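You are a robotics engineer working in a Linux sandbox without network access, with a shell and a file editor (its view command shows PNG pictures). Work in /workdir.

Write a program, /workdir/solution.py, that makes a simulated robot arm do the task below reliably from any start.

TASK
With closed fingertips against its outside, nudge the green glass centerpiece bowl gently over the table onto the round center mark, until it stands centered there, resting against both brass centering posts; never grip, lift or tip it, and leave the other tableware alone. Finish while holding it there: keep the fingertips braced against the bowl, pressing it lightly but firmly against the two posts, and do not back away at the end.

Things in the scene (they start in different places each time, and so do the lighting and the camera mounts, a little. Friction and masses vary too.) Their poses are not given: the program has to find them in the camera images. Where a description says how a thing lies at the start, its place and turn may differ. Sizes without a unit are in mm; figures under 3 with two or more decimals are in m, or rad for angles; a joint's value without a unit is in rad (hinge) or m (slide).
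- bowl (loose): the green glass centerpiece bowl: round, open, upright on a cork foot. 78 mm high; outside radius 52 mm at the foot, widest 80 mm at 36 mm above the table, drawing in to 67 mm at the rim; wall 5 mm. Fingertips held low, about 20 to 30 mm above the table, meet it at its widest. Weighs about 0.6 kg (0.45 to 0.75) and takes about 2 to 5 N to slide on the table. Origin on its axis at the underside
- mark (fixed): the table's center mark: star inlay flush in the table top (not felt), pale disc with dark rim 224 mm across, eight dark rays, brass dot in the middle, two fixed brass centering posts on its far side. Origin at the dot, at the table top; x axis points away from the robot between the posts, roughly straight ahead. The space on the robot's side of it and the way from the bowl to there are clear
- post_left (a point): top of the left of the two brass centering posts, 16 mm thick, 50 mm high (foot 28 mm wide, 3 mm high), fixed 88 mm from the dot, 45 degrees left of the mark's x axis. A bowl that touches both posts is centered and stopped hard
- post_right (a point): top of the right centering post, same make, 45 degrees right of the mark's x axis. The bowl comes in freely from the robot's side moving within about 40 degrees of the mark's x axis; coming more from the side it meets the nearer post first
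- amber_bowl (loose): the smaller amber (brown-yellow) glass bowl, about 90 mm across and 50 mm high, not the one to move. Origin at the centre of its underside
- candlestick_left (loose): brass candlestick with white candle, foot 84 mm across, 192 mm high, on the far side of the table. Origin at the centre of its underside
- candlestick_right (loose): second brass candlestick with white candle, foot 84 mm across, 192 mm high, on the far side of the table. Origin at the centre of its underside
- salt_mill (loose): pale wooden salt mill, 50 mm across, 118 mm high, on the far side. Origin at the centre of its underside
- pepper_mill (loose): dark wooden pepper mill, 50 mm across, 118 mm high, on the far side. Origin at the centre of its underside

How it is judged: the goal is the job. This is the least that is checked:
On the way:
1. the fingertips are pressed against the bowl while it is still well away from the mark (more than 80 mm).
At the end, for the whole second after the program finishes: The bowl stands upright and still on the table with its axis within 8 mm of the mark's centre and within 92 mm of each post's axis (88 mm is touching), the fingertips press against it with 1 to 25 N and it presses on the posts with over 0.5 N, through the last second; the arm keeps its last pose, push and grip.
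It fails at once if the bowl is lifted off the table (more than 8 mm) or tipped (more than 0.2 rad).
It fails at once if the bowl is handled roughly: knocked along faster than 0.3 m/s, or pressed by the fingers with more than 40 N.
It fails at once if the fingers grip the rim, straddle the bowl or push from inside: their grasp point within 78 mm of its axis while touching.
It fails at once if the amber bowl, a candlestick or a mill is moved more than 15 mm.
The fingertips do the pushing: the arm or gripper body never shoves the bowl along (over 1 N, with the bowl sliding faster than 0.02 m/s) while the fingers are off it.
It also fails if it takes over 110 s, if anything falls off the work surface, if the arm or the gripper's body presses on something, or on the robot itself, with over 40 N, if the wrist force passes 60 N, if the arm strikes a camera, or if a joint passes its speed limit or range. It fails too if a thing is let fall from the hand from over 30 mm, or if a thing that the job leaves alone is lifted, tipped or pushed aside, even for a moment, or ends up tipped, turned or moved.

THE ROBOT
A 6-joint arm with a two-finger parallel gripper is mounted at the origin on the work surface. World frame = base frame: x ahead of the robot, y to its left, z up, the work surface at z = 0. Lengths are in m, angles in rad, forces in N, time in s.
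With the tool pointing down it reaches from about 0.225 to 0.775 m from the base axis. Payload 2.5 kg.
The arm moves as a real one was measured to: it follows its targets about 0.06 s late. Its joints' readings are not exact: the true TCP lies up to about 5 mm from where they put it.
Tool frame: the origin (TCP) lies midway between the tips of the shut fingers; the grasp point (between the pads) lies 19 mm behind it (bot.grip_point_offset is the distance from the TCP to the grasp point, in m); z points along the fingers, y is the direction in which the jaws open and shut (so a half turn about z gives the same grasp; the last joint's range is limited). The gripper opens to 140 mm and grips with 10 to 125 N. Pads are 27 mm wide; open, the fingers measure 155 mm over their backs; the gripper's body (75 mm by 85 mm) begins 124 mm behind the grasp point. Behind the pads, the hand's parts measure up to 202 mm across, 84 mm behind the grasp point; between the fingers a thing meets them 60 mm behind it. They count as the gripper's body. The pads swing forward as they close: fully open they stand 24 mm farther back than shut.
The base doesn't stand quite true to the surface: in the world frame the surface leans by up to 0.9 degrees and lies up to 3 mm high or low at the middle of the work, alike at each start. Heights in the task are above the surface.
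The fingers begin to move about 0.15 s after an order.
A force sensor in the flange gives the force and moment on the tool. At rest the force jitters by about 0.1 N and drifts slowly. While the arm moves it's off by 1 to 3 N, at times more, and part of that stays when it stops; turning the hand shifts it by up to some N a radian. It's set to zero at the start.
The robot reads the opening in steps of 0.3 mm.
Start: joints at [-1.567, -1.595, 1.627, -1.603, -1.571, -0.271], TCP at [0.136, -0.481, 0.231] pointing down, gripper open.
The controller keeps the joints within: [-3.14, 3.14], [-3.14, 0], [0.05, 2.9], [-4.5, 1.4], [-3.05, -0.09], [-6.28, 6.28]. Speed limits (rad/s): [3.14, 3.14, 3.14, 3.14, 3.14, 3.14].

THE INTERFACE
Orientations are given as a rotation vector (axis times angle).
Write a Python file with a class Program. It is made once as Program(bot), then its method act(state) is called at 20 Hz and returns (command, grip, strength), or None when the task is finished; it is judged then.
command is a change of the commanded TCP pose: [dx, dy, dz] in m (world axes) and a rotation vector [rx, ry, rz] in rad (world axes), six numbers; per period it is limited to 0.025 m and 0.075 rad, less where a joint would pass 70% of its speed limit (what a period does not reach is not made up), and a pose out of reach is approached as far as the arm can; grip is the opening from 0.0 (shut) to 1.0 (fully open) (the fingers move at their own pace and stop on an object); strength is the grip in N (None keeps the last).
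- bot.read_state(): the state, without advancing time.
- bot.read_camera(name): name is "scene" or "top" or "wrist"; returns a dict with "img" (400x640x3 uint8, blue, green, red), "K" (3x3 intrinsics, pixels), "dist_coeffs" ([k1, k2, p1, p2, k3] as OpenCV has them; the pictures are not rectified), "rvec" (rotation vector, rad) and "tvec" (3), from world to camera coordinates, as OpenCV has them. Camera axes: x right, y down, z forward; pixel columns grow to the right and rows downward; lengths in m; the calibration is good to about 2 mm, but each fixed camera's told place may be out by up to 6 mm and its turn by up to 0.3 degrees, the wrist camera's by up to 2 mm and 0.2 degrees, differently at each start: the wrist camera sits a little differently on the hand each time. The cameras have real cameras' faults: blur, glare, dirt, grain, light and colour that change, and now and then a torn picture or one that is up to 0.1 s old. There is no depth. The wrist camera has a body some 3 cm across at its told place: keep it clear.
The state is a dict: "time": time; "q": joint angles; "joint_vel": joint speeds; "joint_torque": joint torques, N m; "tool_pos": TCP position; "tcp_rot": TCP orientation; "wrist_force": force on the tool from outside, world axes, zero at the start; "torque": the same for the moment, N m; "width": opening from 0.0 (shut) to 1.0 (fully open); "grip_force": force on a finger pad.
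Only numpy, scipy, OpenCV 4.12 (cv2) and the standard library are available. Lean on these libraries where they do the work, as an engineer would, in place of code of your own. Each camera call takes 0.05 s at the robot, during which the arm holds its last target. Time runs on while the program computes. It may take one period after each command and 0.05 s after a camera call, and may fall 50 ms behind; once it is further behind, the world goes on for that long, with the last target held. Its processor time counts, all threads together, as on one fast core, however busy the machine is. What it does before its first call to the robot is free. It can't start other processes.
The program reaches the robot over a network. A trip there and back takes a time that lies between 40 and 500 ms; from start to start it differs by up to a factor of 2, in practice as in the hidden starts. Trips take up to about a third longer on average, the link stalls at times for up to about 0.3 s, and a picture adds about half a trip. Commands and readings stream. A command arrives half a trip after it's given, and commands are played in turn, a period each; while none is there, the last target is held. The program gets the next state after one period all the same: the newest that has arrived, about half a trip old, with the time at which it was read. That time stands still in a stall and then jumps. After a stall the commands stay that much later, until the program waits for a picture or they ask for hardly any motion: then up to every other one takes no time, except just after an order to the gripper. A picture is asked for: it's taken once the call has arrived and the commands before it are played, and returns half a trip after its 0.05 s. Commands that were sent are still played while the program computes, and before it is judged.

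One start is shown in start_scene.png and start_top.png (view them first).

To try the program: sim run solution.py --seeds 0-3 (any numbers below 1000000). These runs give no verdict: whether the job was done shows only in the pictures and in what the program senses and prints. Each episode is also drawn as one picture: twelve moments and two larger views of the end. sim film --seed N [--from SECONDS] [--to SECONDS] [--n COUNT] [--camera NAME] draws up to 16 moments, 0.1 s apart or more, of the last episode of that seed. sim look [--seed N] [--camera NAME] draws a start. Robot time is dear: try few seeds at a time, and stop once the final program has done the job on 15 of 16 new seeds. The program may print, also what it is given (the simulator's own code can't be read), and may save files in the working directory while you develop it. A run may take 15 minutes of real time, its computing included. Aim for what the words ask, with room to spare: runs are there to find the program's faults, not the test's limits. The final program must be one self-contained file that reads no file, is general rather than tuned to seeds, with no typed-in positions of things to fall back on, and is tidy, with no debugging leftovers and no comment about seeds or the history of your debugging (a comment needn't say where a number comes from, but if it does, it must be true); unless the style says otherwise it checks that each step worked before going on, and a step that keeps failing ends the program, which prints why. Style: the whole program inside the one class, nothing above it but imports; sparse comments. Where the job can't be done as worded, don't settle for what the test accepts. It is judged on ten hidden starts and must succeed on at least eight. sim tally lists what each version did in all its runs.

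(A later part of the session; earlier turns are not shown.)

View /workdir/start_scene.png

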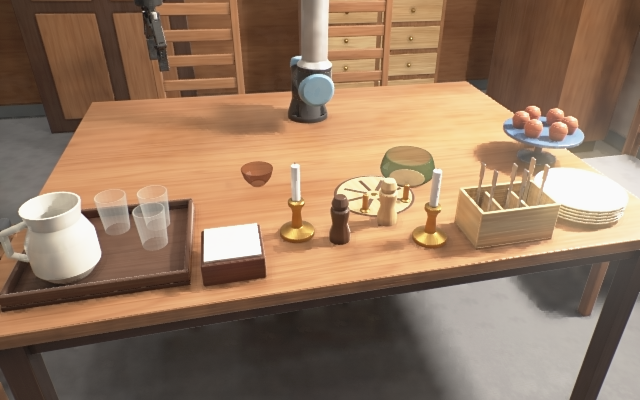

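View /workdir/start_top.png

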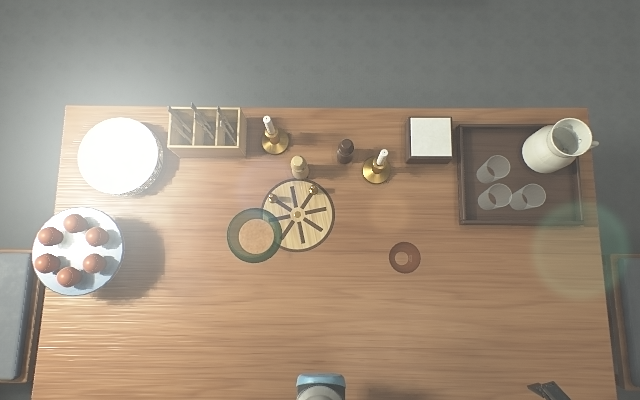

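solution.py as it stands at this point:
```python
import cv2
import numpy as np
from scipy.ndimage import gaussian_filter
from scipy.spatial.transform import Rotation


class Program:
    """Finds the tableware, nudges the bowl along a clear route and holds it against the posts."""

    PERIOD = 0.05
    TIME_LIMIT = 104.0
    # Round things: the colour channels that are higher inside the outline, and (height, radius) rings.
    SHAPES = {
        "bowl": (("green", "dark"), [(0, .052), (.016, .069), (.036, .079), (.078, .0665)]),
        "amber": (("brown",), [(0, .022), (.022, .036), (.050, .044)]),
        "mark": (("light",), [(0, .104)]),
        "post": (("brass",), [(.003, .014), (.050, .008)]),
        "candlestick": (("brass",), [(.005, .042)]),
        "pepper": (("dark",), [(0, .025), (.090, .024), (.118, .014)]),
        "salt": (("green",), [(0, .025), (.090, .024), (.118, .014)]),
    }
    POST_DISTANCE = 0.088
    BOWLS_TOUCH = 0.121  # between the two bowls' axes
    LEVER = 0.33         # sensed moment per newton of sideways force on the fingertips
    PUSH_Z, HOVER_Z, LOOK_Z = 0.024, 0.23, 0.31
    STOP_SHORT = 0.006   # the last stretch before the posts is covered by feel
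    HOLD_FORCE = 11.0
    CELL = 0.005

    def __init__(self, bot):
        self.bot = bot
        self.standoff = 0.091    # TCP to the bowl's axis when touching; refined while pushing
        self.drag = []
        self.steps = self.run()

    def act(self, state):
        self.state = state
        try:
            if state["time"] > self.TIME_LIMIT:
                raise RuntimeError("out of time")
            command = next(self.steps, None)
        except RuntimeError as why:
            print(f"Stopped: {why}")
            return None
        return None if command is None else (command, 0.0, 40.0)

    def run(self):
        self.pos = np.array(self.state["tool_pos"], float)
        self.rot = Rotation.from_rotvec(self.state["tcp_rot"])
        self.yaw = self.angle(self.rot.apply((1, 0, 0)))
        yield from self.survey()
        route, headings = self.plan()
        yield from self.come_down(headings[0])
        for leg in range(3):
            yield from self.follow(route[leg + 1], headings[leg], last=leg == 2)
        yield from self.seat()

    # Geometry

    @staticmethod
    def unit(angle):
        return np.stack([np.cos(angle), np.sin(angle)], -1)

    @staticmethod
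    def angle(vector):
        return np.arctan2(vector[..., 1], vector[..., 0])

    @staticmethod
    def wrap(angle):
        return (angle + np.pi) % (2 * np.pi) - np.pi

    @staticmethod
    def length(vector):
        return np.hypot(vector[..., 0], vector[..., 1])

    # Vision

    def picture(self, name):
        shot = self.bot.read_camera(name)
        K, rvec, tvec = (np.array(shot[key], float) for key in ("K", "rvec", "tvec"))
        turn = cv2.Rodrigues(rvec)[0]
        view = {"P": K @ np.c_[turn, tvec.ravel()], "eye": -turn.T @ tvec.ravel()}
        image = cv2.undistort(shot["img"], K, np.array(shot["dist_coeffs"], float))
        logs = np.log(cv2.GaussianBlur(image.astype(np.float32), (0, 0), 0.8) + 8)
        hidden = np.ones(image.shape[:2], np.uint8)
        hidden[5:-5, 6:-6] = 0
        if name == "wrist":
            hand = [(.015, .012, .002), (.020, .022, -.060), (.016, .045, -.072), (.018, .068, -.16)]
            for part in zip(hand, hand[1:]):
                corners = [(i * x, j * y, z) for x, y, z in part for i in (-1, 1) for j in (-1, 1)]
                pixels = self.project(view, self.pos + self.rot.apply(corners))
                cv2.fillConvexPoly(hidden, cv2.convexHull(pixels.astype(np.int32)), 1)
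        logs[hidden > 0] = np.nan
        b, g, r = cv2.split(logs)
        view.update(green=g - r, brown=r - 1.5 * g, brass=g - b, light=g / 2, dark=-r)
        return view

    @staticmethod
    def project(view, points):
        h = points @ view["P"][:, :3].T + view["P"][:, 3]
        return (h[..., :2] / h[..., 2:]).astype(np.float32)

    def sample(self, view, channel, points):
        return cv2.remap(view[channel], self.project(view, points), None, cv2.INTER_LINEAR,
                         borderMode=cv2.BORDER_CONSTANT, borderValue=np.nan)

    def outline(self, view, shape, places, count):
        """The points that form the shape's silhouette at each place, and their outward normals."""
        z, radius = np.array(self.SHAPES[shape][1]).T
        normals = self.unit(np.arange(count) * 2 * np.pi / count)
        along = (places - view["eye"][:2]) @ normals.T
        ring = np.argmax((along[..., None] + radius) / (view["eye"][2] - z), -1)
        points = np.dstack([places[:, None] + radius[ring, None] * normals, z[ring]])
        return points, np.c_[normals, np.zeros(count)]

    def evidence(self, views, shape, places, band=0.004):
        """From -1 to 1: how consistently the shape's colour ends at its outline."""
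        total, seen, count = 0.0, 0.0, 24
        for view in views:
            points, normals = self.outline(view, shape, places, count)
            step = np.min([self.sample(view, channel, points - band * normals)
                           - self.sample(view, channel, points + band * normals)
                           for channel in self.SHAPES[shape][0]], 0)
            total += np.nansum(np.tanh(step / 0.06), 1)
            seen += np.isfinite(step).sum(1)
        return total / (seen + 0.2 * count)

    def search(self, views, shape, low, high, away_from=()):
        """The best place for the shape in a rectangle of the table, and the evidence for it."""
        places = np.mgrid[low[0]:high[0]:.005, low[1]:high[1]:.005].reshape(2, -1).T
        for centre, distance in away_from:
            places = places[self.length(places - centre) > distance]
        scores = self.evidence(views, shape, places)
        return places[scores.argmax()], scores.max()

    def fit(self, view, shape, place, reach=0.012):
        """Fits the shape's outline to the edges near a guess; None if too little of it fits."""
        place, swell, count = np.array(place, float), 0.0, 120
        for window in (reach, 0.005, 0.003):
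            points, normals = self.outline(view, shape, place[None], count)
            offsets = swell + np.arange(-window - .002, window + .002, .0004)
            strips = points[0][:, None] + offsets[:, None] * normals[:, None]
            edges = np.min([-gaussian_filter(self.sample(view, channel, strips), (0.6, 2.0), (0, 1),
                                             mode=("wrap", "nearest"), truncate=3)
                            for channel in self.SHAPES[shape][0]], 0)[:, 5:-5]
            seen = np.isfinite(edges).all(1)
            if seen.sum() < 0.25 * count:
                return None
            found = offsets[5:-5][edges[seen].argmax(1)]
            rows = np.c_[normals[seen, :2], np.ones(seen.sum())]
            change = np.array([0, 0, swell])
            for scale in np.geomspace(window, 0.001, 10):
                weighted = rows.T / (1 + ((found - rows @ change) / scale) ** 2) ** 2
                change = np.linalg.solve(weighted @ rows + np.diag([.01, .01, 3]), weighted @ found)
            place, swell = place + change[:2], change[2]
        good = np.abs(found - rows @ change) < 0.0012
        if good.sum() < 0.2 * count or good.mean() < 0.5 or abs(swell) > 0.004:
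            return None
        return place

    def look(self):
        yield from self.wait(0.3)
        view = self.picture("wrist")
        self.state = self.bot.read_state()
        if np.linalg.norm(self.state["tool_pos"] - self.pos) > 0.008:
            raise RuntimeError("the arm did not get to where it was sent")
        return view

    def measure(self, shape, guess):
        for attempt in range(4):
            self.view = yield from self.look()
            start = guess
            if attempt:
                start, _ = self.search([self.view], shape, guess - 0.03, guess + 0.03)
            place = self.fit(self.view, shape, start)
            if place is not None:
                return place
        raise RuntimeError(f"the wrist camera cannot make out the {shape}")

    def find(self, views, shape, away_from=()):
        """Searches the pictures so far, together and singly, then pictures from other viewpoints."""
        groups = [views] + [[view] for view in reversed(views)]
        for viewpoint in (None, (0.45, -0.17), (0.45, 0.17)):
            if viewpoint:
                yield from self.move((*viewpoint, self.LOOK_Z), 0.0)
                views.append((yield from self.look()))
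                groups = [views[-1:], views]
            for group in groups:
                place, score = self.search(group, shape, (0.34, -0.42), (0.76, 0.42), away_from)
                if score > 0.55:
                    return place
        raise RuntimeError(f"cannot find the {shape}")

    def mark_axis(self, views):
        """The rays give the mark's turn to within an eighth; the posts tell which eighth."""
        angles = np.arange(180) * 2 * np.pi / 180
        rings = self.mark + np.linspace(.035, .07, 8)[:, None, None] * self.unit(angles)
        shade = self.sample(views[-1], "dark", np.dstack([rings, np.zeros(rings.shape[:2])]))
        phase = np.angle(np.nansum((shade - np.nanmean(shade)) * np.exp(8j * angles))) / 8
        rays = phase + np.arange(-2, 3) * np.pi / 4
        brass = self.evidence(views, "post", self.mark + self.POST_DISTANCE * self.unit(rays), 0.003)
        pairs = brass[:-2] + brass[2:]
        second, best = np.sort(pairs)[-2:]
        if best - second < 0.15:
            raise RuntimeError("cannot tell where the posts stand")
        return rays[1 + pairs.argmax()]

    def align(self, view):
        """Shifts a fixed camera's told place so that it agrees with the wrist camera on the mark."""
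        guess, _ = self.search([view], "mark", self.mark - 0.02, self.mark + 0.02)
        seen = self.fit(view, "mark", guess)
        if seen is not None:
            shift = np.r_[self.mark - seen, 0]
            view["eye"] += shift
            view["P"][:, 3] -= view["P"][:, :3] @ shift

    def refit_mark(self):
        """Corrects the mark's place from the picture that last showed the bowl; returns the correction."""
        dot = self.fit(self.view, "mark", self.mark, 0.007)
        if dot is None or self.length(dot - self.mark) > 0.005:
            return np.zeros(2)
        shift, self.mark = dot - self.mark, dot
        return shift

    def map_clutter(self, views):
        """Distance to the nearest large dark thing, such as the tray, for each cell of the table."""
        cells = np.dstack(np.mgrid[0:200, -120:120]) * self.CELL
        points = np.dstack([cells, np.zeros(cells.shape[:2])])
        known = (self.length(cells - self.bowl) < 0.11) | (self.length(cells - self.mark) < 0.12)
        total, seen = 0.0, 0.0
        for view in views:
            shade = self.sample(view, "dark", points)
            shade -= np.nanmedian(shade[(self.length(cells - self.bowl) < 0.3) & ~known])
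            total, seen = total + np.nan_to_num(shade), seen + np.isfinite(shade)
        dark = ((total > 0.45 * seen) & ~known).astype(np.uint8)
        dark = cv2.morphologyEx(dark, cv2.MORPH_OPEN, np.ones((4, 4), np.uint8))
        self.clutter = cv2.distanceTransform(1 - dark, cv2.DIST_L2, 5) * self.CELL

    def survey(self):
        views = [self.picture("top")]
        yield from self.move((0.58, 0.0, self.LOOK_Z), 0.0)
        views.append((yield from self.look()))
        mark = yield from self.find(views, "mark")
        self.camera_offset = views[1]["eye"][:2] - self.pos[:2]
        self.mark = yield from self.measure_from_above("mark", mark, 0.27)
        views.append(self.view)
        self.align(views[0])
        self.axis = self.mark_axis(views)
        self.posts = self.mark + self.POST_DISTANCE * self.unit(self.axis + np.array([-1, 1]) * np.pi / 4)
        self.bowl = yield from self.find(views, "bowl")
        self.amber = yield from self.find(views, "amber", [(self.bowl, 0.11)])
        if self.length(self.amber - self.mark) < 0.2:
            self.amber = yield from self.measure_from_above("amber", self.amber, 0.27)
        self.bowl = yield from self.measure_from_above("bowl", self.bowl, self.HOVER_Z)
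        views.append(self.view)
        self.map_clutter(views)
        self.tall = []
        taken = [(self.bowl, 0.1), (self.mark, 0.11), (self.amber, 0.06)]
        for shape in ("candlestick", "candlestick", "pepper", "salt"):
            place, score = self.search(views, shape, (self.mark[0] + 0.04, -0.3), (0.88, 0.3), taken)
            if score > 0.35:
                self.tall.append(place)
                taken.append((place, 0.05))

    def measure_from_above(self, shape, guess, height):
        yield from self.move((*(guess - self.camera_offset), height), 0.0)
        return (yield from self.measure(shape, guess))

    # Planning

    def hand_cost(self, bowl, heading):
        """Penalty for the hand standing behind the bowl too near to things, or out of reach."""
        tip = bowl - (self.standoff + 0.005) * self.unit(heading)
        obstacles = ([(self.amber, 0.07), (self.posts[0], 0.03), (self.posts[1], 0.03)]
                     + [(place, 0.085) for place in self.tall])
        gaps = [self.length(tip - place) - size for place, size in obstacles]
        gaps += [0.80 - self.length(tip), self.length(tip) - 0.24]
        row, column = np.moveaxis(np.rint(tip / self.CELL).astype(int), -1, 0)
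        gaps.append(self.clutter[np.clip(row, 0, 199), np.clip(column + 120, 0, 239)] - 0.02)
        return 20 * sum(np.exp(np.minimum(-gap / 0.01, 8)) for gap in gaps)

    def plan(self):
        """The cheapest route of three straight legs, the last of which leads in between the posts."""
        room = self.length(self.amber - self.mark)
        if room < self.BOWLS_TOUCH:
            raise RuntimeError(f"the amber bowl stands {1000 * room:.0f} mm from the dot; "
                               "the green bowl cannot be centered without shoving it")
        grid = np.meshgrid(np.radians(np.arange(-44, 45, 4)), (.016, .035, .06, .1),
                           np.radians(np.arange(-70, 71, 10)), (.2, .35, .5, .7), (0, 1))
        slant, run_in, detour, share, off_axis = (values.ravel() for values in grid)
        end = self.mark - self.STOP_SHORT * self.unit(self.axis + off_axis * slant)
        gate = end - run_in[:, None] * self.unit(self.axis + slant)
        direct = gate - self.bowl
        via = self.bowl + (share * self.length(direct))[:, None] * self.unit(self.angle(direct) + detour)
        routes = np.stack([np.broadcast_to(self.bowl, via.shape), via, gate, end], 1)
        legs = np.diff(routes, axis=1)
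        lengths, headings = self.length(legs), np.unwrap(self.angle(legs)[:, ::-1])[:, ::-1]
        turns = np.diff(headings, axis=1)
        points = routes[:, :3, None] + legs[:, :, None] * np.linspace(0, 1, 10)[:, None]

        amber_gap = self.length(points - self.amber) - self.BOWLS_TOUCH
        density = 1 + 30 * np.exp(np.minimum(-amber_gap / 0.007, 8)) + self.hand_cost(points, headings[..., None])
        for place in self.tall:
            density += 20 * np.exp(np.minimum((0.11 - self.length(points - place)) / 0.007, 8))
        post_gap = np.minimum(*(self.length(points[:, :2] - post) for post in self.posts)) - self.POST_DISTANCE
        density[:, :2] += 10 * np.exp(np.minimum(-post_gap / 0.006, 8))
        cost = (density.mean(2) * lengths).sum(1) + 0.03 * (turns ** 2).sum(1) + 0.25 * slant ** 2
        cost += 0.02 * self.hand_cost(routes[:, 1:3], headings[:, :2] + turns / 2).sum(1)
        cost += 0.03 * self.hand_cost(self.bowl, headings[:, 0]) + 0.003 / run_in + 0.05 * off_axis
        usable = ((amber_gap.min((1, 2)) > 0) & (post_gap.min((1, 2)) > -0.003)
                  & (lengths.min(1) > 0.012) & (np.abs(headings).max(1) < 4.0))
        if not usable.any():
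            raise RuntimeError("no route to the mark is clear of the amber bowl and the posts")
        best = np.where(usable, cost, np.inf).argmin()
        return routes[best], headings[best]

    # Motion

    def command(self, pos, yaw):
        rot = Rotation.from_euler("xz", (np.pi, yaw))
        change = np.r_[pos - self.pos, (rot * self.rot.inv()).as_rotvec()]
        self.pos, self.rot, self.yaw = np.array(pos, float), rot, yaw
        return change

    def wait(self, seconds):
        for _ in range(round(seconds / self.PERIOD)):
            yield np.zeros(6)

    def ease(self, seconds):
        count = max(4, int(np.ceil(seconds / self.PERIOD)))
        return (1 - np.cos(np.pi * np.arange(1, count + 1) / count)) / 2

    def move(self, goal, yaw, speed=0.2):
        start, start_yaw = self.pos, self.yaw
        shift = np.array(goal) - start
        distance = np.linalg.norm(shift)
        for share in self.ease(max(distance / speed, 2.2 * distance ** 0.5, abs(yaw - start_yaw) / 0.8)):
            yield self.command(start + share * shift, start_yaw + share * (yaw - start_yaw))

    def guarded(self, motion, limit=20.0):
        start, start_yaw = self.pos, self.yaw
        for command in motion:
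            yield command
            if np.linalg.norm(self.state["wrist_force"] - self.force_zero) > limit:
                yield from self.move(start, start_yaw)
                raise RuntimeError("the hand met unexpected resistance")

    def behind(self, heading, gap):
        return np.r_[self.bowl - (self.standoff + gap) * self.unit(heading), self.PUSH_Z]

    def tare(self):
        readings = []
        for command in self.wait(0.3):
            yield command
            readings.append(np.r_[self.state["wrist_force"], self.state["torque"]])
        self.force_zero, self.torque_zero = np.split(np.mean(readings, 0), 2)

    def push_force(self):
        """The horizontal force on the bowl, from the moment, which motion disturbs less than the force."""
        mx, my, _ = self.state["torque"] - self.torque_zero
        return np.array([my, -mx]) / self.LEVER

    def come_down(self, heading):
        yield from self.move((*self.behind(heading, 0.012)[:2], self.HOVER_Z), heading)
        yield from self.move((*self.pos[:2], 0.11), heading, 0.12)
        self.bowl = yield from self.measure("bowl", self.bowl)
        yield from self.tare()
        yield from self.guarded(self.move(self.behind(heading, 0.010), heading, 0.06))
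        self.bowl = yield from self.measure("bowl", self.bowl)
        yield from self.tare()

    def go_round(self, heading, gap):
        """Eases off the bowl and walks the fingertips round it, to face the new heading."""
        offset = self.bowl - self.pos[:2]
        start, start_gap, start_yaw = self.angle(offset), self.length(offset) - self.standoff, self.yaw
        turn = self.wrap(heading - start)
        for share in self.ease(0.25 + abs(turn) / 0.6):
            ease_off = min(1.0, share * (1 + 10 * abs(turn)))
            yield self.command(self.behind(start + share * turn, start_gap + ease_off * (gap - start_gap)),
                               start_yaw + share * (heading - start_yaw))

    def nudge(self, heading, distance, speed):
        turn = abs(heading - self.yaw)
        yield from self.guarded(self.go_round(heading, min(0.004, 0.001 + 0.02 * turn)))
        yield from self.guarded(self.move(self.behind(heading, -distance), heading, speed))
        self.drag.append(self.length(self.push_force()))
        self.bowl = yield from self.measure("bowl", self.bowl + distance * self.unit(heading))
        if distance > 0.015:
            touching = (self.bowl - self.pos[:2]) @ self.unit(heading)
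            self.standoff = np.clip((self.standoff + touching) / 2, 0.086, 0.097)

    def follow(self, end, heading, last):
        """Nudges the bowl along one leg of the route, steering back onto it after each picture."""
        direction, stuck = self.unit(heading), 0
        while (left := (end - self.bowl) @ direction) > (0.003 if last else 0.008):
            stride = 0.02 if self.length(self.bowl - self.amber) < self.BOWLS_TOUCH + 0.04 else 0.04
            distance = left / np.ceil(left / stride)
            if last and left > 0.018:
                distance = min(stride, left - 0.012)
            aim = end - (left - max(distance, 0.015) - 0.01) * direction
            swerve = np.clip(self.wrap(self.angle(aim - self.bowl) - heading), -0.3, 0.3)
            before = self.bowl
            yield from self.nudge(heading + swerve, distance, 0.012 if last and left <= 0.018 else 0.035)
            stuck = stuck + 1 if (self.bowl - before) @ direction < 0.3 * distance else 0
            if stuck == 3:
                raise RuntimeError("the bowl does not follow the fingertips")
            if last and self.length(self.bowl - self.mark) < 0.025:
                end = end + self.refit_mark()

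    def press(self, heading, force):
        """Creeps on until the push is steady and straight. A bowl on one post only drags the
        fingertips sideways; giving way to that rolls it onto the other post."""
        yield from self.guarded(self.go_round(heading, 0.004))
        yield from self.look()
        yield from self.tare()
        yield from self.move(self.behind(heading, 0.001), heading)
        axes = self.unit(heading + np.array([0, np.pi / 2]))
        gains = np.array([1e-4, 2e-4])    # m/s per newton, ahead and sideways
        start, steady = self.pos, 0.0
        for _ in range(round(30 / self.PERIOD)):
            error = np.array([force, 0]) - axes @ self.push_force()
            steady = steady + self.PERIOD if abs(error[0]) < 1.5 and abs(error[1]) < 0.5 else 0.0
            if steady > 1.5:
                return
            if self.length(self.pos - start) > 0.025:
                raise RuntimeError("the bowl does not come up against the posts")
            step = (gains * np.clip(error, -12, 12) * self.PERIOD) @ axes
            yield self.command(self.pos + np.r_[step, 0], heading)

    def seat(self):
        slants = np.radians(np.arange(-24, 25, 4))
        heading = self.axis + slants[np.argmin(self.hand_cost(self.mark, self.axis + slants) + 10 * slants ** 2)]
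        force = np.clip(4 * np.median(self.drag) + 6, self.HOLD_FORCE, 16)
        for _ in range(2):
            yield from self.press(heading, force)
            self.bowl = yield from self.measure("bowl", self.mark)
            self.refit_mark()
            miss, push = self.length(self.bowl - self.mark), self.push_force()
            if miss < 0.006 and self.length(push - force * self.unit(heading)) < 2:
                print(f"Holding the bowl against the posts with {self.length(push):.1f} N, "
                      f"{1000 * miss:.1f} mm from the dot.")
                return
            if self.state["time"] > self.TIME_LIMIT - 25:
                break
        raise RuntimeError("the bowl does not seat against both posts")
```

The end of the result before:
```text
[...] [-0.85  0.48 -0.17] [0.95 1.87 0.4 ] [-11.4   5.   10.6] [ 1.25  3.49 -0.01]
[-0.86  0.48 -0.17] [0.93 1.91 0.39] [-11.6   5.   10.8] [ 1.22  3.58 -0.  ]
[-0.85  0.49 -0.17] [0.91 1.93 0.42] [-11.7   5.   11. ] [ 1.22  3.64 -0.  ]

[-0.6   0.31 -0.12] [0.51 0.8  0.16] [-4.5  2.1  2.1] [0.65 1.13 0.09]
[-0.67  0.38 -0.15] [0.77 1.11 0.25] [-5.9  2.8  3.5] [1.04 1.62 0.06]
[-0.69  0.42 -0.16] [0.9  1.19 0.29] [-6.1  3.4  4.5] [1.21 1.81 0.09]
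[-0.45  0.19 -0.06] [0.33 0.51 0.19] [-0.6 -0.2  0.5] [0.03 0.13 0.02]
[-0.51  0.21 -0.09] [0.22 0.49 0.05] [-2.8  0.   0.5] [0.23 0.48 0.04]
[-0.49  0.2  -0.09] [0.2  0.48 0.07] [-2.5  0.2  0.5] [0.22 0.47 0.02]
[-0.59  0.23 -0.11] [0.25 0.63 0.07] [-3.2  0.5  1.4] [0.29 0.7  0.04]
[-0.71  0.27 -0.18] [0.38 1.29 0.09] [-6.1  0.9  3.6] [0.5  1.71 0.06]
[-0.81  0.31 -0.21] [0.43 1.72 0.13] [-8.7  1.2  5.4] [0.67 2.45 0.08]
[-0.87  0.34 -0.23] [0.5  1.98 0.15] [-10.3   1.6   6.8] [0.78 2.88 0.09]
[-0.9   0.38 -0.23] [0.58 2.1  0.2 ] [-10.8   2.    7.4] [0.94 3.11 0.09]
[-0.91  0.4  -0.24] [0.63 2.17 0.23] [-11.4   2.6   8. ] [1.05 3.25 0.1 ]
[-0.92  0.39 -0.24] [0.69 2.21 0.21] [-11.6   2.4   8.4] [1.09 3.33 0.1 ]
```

```bash
cd /workdir; python3 - <<'E'
s=open('solution.py').read()
def rep(a,b):
    global s
    assert s.count(a)==1,a
    s=s.replace(a,b)
rep('''        gains = np.array([1e-4, 2e-4])    # m/s per newton, ahead and sideways
''','')
rep('''            step = (gains * np.clip(error, -12, 12) * self.PERIOD) @ axes
            yield self.command(self.pos + np.r_[step, 0], heading)
''','''            sideways = 4e-4 * np.clip(error[1], -3, 3)
            ahead = 1e-4 * np.clip(error[0], -12, 12) + 0.3 * abs(sideways)
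            # The arm flexes under load, which makes the pads bear down on the bowl.
            bearing_down = self.state["wrist_force"][2] - self.force_zero[2]
            rise = 3e-5 * np.clip(bearing_down - 3, 0, 6) * (self.pos[2] < start[2] + 0.002)
            yield self.command(self.pos + np.r_[(ahead, sideways) @ axes, rise] * self.PERIOD, heading)
''')
rep("4 * np.median(self.drag) + 6, self.HOLD_FORCE, 16","4 * np.median(self.drag) + 6, self.HOLD_FORCE, 15")
open('solution.py','w').write(s)
E
cat solution.py devtail.py > dev.py; sim run dev.py --seeds 195,9 | tee o.txt; for f in $(grep -o 'd/run.*pk' o.txt); do python3 an.py $f 16 | grep -v rel; done
```

```text
seed 195: ran (74.68 s, 1.05 s of it while the program computed)
  peaks (forces smoothed over 0.04 s; joint_speed as a share of its limit): {'wrist_N': 12.67, 'joint_speed': 0.4}
  printed:
     mark:0.84 mark:0.82 bowl:0.92 ambe:0.89 cand:0.55 cand:0.44 pepp:0.88 salt:0.70 t 10.5333 mark [0.455 0.063] axis -17 amber dist 0.126
    route [[-30.0, -220.0], [-78.0, -84.0], [-64.0, -17.0], [-6.0, -2.0]]
    press at 39.6 [-4.9 -2.7] drag 1.5 standoff 0.0892
    Holding the bowl against the posts with 11.7 N, 0.7 mm from the dot.
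    d/run_220529585.pk
seed 9: ran (66.18 s, 0.72 s of it while the program computed)
  peaks (forces smoothed over 0.04 s; joint_speed as a share of its limit): {'wrist_N': 12.65, 'joint_speed': 0.43}
  printed:
     mark:0.41 mark:0.80 mark:0.81 bowl:0.85 ambe:0.94 cand:0.49 cand:0.41 pepp:0.82 salt:0.46 t 9.1333 mark [0.617 0.055] axis -1 amber dist 0.235
    route [[-257.0, -310.0], [-149.0, -112.0], [-102.0, -26.0], [-6.0, 0.0]]
    press at 46.8833 [-6.9  1.2] drag 1.4 standoff 0.0922
    Holding the bowl against the posts with 11.3 N, 1.9 mm from the dot.
    d/run_220458026.pk
seed 9 drawn, picture: /workdir/pics/film_22_9.png
seed 195 drawn, picture: /workdir/pics/film_22_195.png
2 run
39.2 [-86.45 -44.43] [-86.69 -44.77] [ 2.4 -0.2] 0.9 [2.2 0.7]
40.4 [-97.98  -7.96] [-96.14 -24.05] [ 1.  -0.5] 0.7 [0.1 0. ]
41.58 [-97.57  -5.69] [-98.02  -5.69] [-0.4  0.1] -0.0 [-0.  0.]
42.38 [-94.24  -5.7 ] [-94.64  -5.7 ] [-0.7 -0.3] 0.4 [0. 0.]
43.18 [-93.4   -5.68] [-94.01  -5.63] [ 2.9 -1.2] 3.1 [ 3.1 -0.3]
43.98 [-92.78  -5.48] [-93.6   -5.41] [ 6.3 -1.4] 5.6 [ 6.3 -0.9]
44.77 [-92.32  -5.12] [-93.3   -5.05] [ 8.2 -1.4] 6.6 [ 8.4 -1.3]
45.57 [-91.94  -4.65] [-93.05  -4.59] [ 8.6 -1.4] 7.1 [ 9.2 -1.6]
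46.38 [-91.57  -4.07] [-92.77  -4.  ] [ 8.9 -1.5] 5.8 [ 9.5 -1.9]
46.98 [-91.2   -3.42] [-92.56  -3.55] [ 9.3 -1.6] 5.2 [ 9.7 -2.1]
47.97 [-90.83  -2.71] [-92.17  -2.67] [ 9.6 -2.1] 4.3 [ 9.9 -2.3]
48.77 [-90.45  -1.94] [-91.84  -1.91] [ 9.8 -2.5] 4.3 [10.  -2.5]
49.57 [-90.07  -1.14] [-91.51  -1.14] [10.1 -2.4] 3.8 [10.1 -2.6]
50.38 [-89.67  -0.3 ] [-91.14  -0.3 ] [ 9.7 -2.3] 3.9 [10.1 -2.7]
51.17 [-89.28   0.57] [-90.76   0.55] [ 9.4 -2.1] 3.2 [10.1 -2.7]
51.98 [-88.87   1.46] [-90.37   1.44] [ 9.6 -2.5] 3.1 [10.1 -2.8]
52.78 [-88.46   2.36] [-89.98   2.36] [ 8.9 -2.6] 2.5 [10.1 -2.9]
53.58 [-88.04   3.27] [-89.56   3.26] [ 9.6 -3.2] 2.7 [10.  -2.9]
54.38 [-87.63   4.16] [-89.16   4.14] [ 9.9 -1.9] 2.4 [10.3 -2.4]
55.17 [-87.42   4.65] [-88.92   4.68] [11.3 -0.9] 4.1 [11.6 -0.7]
55.97 [-87.35   4.83] [-88.86   4.89] [10.9 -1.2] 4.1 [11.6 -0.6]
56.77 [-87.28   4.99] [-88.8    5.05] [10.9 -1.3] 3.9 [11.5 -0.5]
57.57 [-87.21   5.15] [-88.76   5.2 ] [11.3 -1. ] 4.0 [11.5 -0.5]
58.38 [-87.14   5.31] [-88.69   5.37] [11.4 -0.7] 3.4 [11.6 -0.4]
59.18 [-87.06   5.48] [-88.63   5.5 ] [11.5 -0.1] 3.6 [11.7 -0.4]
59.97 [-86.99   5.65] [-88.57   5.7 ] [11.7 -0.6] 3.2 [11.6 -0.6]
60.77 [-86.93   5.81] [-88.5    5.87] [11.2 -0.9] 3.2 [11.6 -0.6]
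61.58 [-86.86   5.97] [-88.46   6.01] [11.4 -0.7] 3.9 [11.7 -0.4]
62.35 [-86.8    6.13] [-88.41   6.18] [11.7 -0.9] 3.2 [11.6 -0.5]
63.17 [-86.74   6.28] [-88.35   6.32] [11.6 -0.6] 2.8 [11.6 -0.7]
63.98 [-86.68   6.43] [-88.29   6.48] [11.9 -0.6] 3.2 [11.7 -0.4]
64.76 [-86.63   6.56] [-88.25   6.6 ] [11.1 -1.2] 3.2 [11.8 -0.4]
65.58 [-86.58   6.69] [-88.21   6.73] [11.5 -1.4] 3.4 [11.8 -0.3]
66.38 [-86.53   6.83] [-88.16   6.89] [11.3 -1.9] 3.2 [11.6 -0.5]
67.16 [-86.48   6.95] [-88.12   7.  ] [11.1 -1.2] 2.8 [11.6 -0.6]
67.96 [-86.43   7.09] [-88.07   7.13] [12.  -0.4] 3.0 [11.7 -0.6]
68.78 [-86.38   7.23] [-88.02   7.27] [12.1 -0.4] 3.0 [11.7 -0.4]
69.55 [-86.33   7.35] [-87.98   7.39] [12.3 -0.7] 3.4 [11.7 -0.4]
70.38 [-86.28   7.49] [-87.94   7.51] [12.  -0.1] 3.5 [11.8 -0.3]
71.17 [-86.24   7.61] [-87.89   7.63] [12.  -0.5] 3.2 [11.8 -0.3]
71.97 [-86.21   7.7 ] [-87.85   7.75] [11.8 -0.1] 3.3 [11.9 -0.3]
46.42 [-96.76 -18.69] [-96.93 -19.04] [ 3.4 -0.4] 0.4 [1.6 0.5]
47.72 [-103.16    0.93] [-102.94   -5.42] [ 0.9 -1.3] 0.1 [-0. -0.]
49.04 [-99.93   0.93] [-103.15    0.93] [ 0.2 -0. ] -0.1 [0.1 0. ]
49.8 [-98.98   0.92] [-99.52   0.91] [ 0.8 -0.4] -0.2 [-0.  0.]
50.61 [-98.14   0.94] [-98.78   0.95] [ 2.8 -1. ] 1.0 [ 1.8 -0.1]
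51.42 [-97.33   0.97] [-97.97   0.97] [ 2.6 -0.5] 0.8 [ 1.8 -0.1]
52.22 [-96.53   0.99] [-97.18   0.99] [ 3.2 -0.1] 0.8 [ 1.8 -0.1]
53.02 [-95.73   1.02] [-96.37   1.02] [ 2.5 -0.2] 0.3 [ 1.8 -0.1]
53.84 [-94.92   1.04] [-95.55   1.05] [ 2.1 -0.3] 0.2 [ 1.8 -0.1]
54.61 [-94.11   1.07] [-94.78   1.07] [ 2.8 -0.7] 1.0 [ 1.8 -0.1]
55.4 [-93.31   1.09] [-93.99   1.1 ] [ 2.3 -0.4] 0.6 [ 1.8 -0.1]
56.23 [-92.5    1.12] [-93.16   1.13] [ 2.  -0.6] 0.6 [ 1.8 -0.1]
57.04 [-91.7    1.14] [-92.34   1.15] [ 2.  -0.5] 0.8 [ 1.7 -0.1]
57.83 [-90.89   1.17] [-91.57   1.17] [ 2.7 -0.2] 1.2 [ 2.2 -0.1]
58.62 [-90.21   1.09] [-91.07   1.12] [ 5.8 -0.2] 2.9 [5.  0.6]
59.44 [-89.69   0.81] [-90.69   0.86] [8.5 0.6] 4.3 [7.5 1.1]
60.23 [-89.28   0.39] [-90.37   0.48] [9.7 0.6] 4.8 [8.6 1.4]
61.03 [-88.98   0.01] [-90.15   0.12] [11.6  0.3] 5.7 [10.1  0.9]
61.83 [-88.83  -0.18] [-90.05  -0.08] [11.9 -0.1] 5.8 [10.9  0.4]
62.6 [-88.76  -0.25] [-90.01  -0.16] [12.1  0.1] 5.6 [11.2  0.2]
```

```bash
cd /workdir; sed -i 's/abs(error\[1\]) < 0.5/abs(error[1]) < 0.8/' solution.py; sim run solution.py --seeds 5000-5007
```

```text
seed 5000: ran (66.45 s, 0.82 s of it while the program computed)
  peaks (forces smoothed over 0.04 s; joint_speed as a share of its limit): {'wrist_N': 11.6, 'joint_speed': 0.41}
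  printed:
    Holding the bowl against the posts with 10.4 N, 1.9 mm from the dot.
seed 5001: ran (55.95 s, 0.94 s of it while the program computed)
  peaks (forces smoothed over 0.04 s; joint_speed as a share of its limit): {'wrist_N': 11.31, 'joint_speed': 0.41}
  printed:
    Holding the bowl against the posts with 10.4 N, 3.1 mm from the dot.
seed 5002: ran (54.33 s, 1.02 s of it while the program computed)
  peaks (forces smoothed over 0.04 s; joint_speed as a share of its limit): {'wrist_N': 11.53, 'joint_speed': 0.4}
  printed:
    Holding the bowl against the posts with 10.4 N, 0.5 mm from the dot.
seed 5003: ran (55.23 s, 0.88 s of it while the program computed)
  peaks (forces smoothed over 0.04 s; joint_speed as a share of its limit): {'wrist_N': 11.62, 'joint_speed': 0.41}
  printed:
    Holding the bowl against the posts with 10.2 N, 2.5 mm from the dot.
seed 5004: ran (61.85 s, 0.82 s of it while the program computed)
  peaks (forces smoothed over 0.04 s; joint_speed as a share of its limit): {'wrist_N': 11.44, 'joint_speed': 0.41}
  printed:
    Holding the bowl against the posts with 10.3 N, 2.1 mm from the dot.
seed 5005: ran (64.07 s, 0.88 s of it while the program computed)
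  peaks (forces smoothed over 0.04 s; joint_speed as a share of its limit): {'wrist_N': 11.85, 'joint_speed': 0.42}
  printed:
    Holding the bowl against the posts with 10.9 N, 1.0 mm from the dot.
seed 5006: ran (59.58 s, 0.72 s of it while the program computed)
  peaks (forces smoothed over 0.04 s; joint_speed as a share of its limit): {'wrist_N': 11.63, 'joint_speed': 0.41}
  printed:
    Holding the bowl against the posts with 10.3 N, 2.9 mm from the dot.
seed 5007: ran (56.28 s, 0.78 s of it while the program computed)
  peaks (forces smoothed over 0.04 s; joint_speed as a share of its limit): {'wrist_N': 13.8, 'joint_speed': 0.41}
  printed:
    Holding the bowl against the posts with 12.6 N, 1.0 mm from the dot.
seed 5000 drawn, picture: /workdir/pics/film_30_5000.png
seed 5001 drawn, picture: /workdir/pics/film_30_5001.png
seed 5002 drawn, picture: /workdir/pics/film_30_5002.png
seed 5003 drawn, picture: /workdir/pics/film_30_5003.png
seed 5004 drawn, picture: /workdir/pics/film_30_5004.png
seed 5005 drawn, picture: /workdir/pics/film_30_5005.png
seed 5006 drawn, picture: /workdir/pics/film_30_5006.png
seed 5007 drawn, picture: /workdir/pics/film_30_5007.png
8 run
```

```bash
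cd /workdir; sim run solution.py --seeds 5008-5015; python3 -c "
import cv2,numpy as np,glob
im=[]
for s in range(5000,5016):
    m=cv2.imread(glob.glob(f'pics/film_*_{s}.png')[0])[675:]
    t=cv2.resize(m[100:350,760:1060],None,fx=1.2,fy=1.2); w=cv2.resize(m[:,:600],(400,300))[:,:340]
    x=np.hstack([w,t[:,:300]]); cv2.putText(x,str(s),(4,292),0,.7,(255,255,255),2); im.append(x)
im+=[im[0]*0]*2
cv2.imwrite('m.png',np.vstack([np.hstack(im[i:i+3]) for i in range(0,18,3)]))"; sim tally
```

View /workdir/m.png

```text
seed 5008: ran (12.71 s, 0.69 s of it while the program computed)
  peaks (forces smoothed over 0.04 s; joint_speed as a share of its limit): {'wrist_N': 2.82, 'joint_speed': 0.24}
  printed:
    Stopped: the amber bowl stands 95 mm from the dot; the green bowl cannot be centered without shoving it
seed 5009: ran (11.99 s, 0.53 s of it while the program computed)
  peaks (forces smoothed over 0.04 s; joint_speed as a share of its limit): {'wrist_N': 1.59, 'joint_speed': 0.24}
  printed:
    Stopped: the amber bowl stands 114 mm from the dot; the green bowl cannot be centered without shoving it
seed 5010: ran (11.77 s, 0.59 s of it while the program computed)
  peaks (forces smoothed over 0.04 s; joint_speed as a share of its limit): {'wrist_N': 1.31, 'joint_speed': 0.24}
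  printed:
    Stopped: the amber bowl stands 59 mm from the dot; the green bowl cannot be centered without shoving it
seed 5011: ran (49.6 s, 0.72 s of it while the program computed)
  peaks (forces smoothed over 0.04 s; joint_speed as a share of its limit): {'wrist_N': 11.82, 'joint_speed': 0.42}
  printed:
    Holding the bowl against the posts with 10.4 N, 2.4 mm from the dot.
seed 5012: ran (48.23 s, 0.84 s of it while the program computed)
  peaks (forces smoothed over 0.04 s; joint_speed as a share of its limit): {'wrist_N': 11.18, 'joint_speed': 0.44}
  printed:
    Holding the bowl against the posts with 10.1 N, 2.7 mm from the dot.
seed 5013: ran (64.68 s, 0.69 s of it while the program computed)
  peaks (forces smoothed over 0.04 s; joint_speed as a share of its limit): {'wrist_N': 11.78, 'joint_speed': 0.4}
  printed:
    Holding the bowl against the posts with 10.7 N, 1.2 mm from the dot.
seed 5014: ran (11.97 s, 0.47 s of it while the program computed)
  peaks (forces smoothed over 0.04 s; joint_speed as a share of its limit): {'wrist_N': 2.36, 'joint_speed': 0.24}
  printed:
    Stopped: the amber bowl stands 103 mm from the dot; the green bowl cannot be centered without shoving it
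seed 5015: ran (66.97 s, 0.7 s of it while the program computed)
  peaks (forces smoothed over 0.04 s; joint_speed as a share of its limit): {'wrist_N': 11.21, 'joint_speed': 0.4}
  printed:
    Holding the bowl against the posts with 10.2 N, 3.2 mm from the dot.
seed 5008 drawn, picture: /workdir/pics/film_38_5008.png
seed 5009 drawn, picture: /workdir/pics/film_38_5009.png
seed 5010 drawn, picture: /workdir/pics/film_38_5010.png
seed 5011 drawn, picture: /workdir/pics/film_38_5011.png
seed 5012 drawn, picture: /workdir/pics/film_38_5012.png
seed 5013 drawn, picture: /workdir/pics/film_38_5013.png
seed 5014 drawn, picture: /workdir/pics/film_38_5014.png
seed 5015 drawn, picture: /workdir/pics/film_38_5015.png
8 run
version 1, probe.py: 1 runs, on seeds 11; peak wrist force 3 N, highest fall 0 mm, largest shift of a thing to be left alone 0 mm
version 2, dev.py: 2 runs, on seeds 1-2; peak wrist force 11 N, highest fall 0 mm, largest shift of a thing to be left alone 0 mm
version 3, dev.py: 3 runs, on seeds 11,35,59; peak wrist force 12 N, highest fall 0 mm, largest shift of a thing to be left alone 0 mm
version 4, reach.py: 1 runs, on seeds 3; peak wrist force 2 N, highest fall 0 mm, largest shift of a thing to be left alone 0 mm
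version 5, dev.py: 5 runs, on seeds 9,27,57,62,163; peak wrist force 13 N, highest fall 0 mm, largest shift of a thing to be left alone 0 mm
version 6, dev.py: 4 runs, on seeds 9,12,23,122; peak wrist force 14 N, highest fall 0 mm, largest shift of a thing to be left alone 0 mm
version 7, dev.py: 2 runs, on seeds 143,195; peak wrist force 2 N, highest fall 0 mm, largest shift of a thing to be left alone 0 mm
version 8, dev.py: 2 runs, on seeds 143,195; peak wrist force 16 N, highest fall 0 mm, largest shift of a thing to be left alone 0 mm
version 9, dev.py: 2 runs, on seeds 9,195; peak wrist force 13 N, highest fall 0 mm, largest shift of a thing to be left alone 0 mm
version 10, solution.py as it stands: 16 runs, on seeds 5000-5015; peak wrist force 14 N, highest fall 0 mm, largest shift of a thing to be left alone 0 mm
```

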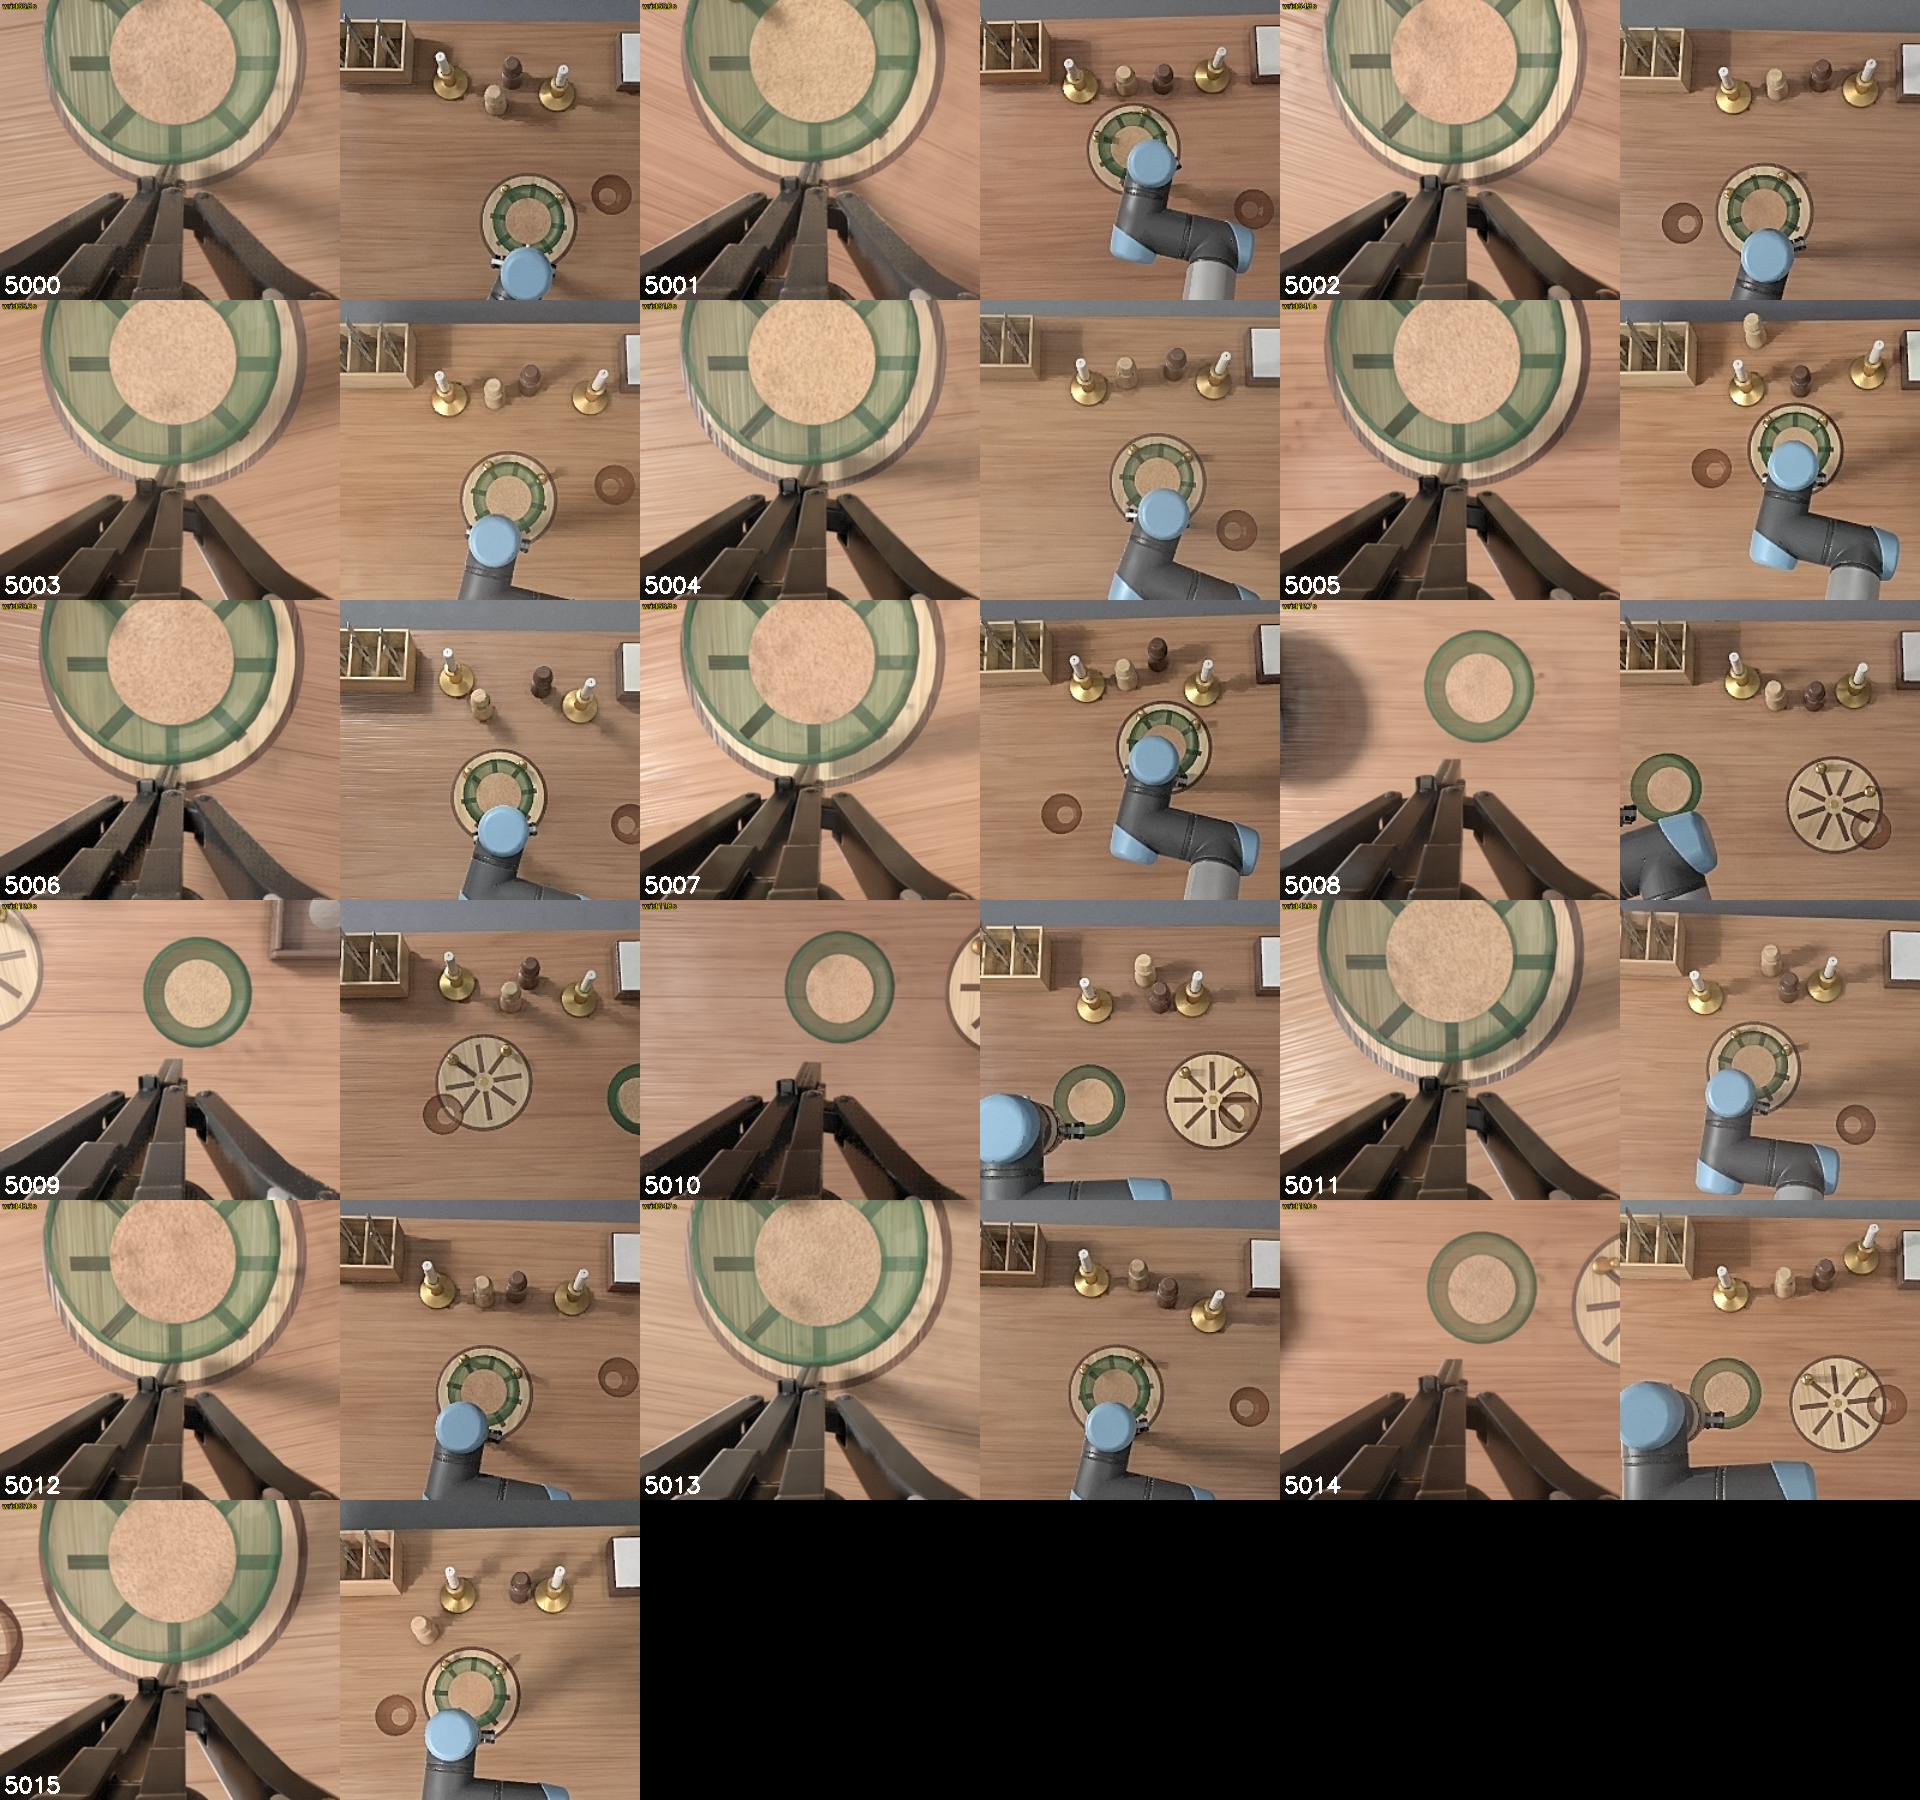

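```bash
cd /workdir; sim run solution.py --seeds 5016-5019; python3 -c "
import cv2,numpy as np,glob
im=[cv2.imread(glob.glob(f'pics/film_*_{s}.png')[0])[675:] for s in range(5016,5020)]
cv2.imwrite('m.png',cv2.resize(np.vstack([np.hstack(im[:2]),np.hstack(im[2:])]),None,fx=.75,fy=.75))"; sim tally | tail -1; grep -n -i "seed\|open(\|pickle" solution.py
```

View /workdir/m.png

```text
seed 5016: ran (62.21 s, 0.67 s of it while the program computed)
  peaks (forces smoothed over 0.04 s; joint_speed as a share of its limit): {'wrist_N': 11.63, 'joint_speed': 0.43}
  printed:
    Holding the bowl against the posts with 10.4 N, 1.5 mm from the dot.
seed 5017: ran (60.75 s, 0.78 s of it while the program computed)
  peaks (forces smoothed over 0.04 s; joint_speed as a share of its limit): {'wrist_N': 11.69, 'joint_speed': 0.4}
  printed:
    Holding the bowl against the posts with 10.3 N, 3.2 mm from the dot.
seed 5018: ran (46.04 s, 0.61 s of it while the program computed)
  peaks (forces smoothed over 0.04 s; joint_speed as a share of its limit): {'wrist_N': 11.61, 'joint_speed': 0.46}
  printed:
    Holding the bowl against the posts with 10.3 N, 1.9 mm from the dot.
seed 5019: ran (52.03 s, 0.79 s of it while the program computed)
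  peaks (forces smoothed over 0.04 s; joint_speed as a share of its limit): {'wrist_N': 11.95, 'joint_speed': 0.4}
  printed:
    Holding the bowl against the posts with 10.3 N, 2.1 mm from the dot.
seed 5016 drawn, picture: /workdir/pics/film_42_5016.png
seed 5017 drawn, picture: /workdir/pics/film_42_5017.png
seed 5018 drawn, picture: /workdir/pics/film_42_5018.png
seed 5019 drawn, picture: /workdir/pics/film_42_5019.png
4 run
version 10, solution.py as it stands: 20 runs, on seeds 5000-5019; peak wrist force 14 N, highest fall 0 mm, largest shift of a thing to be left alone 0 mm
```

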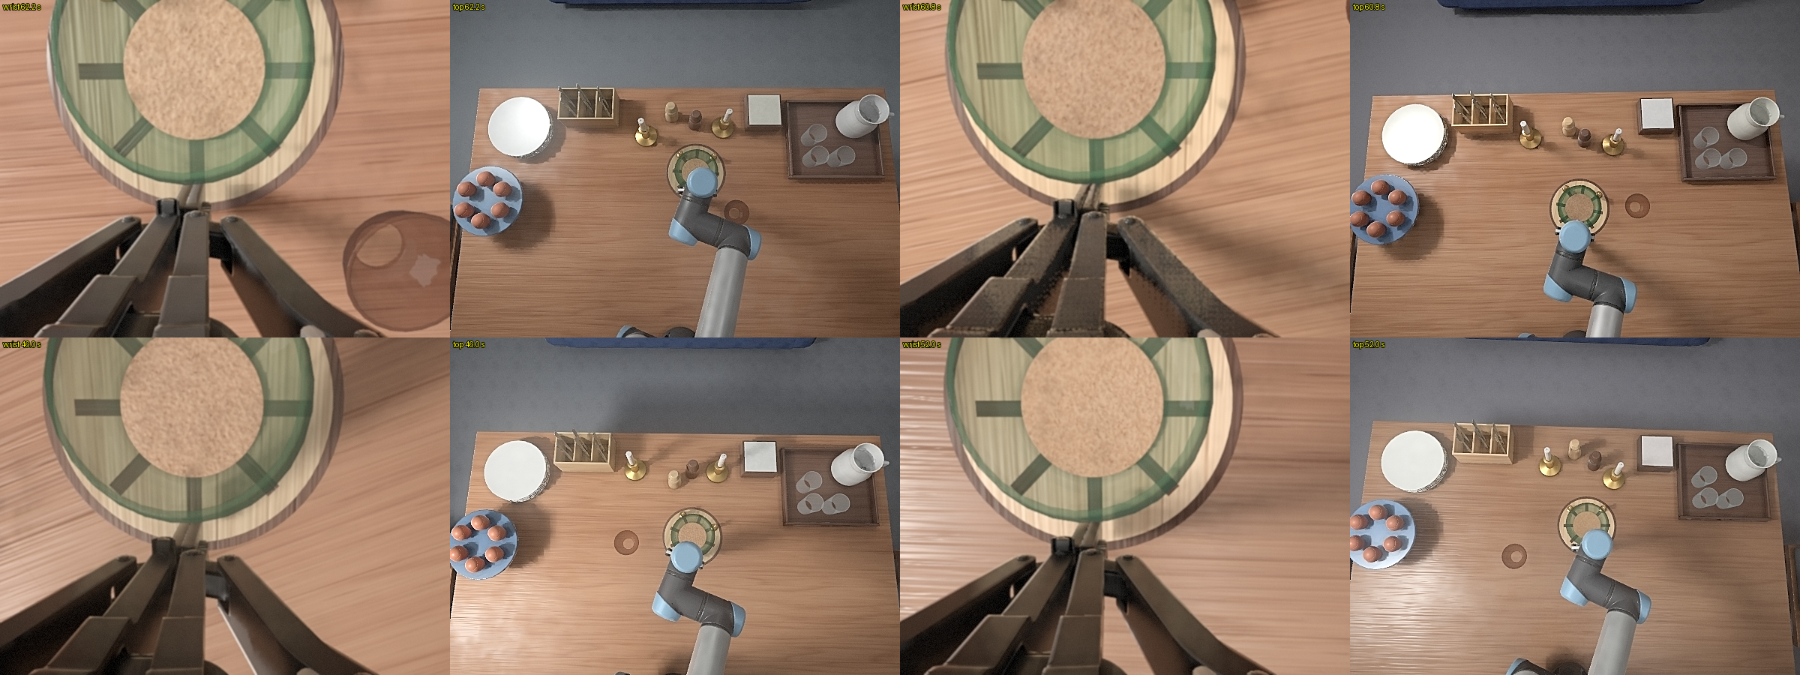

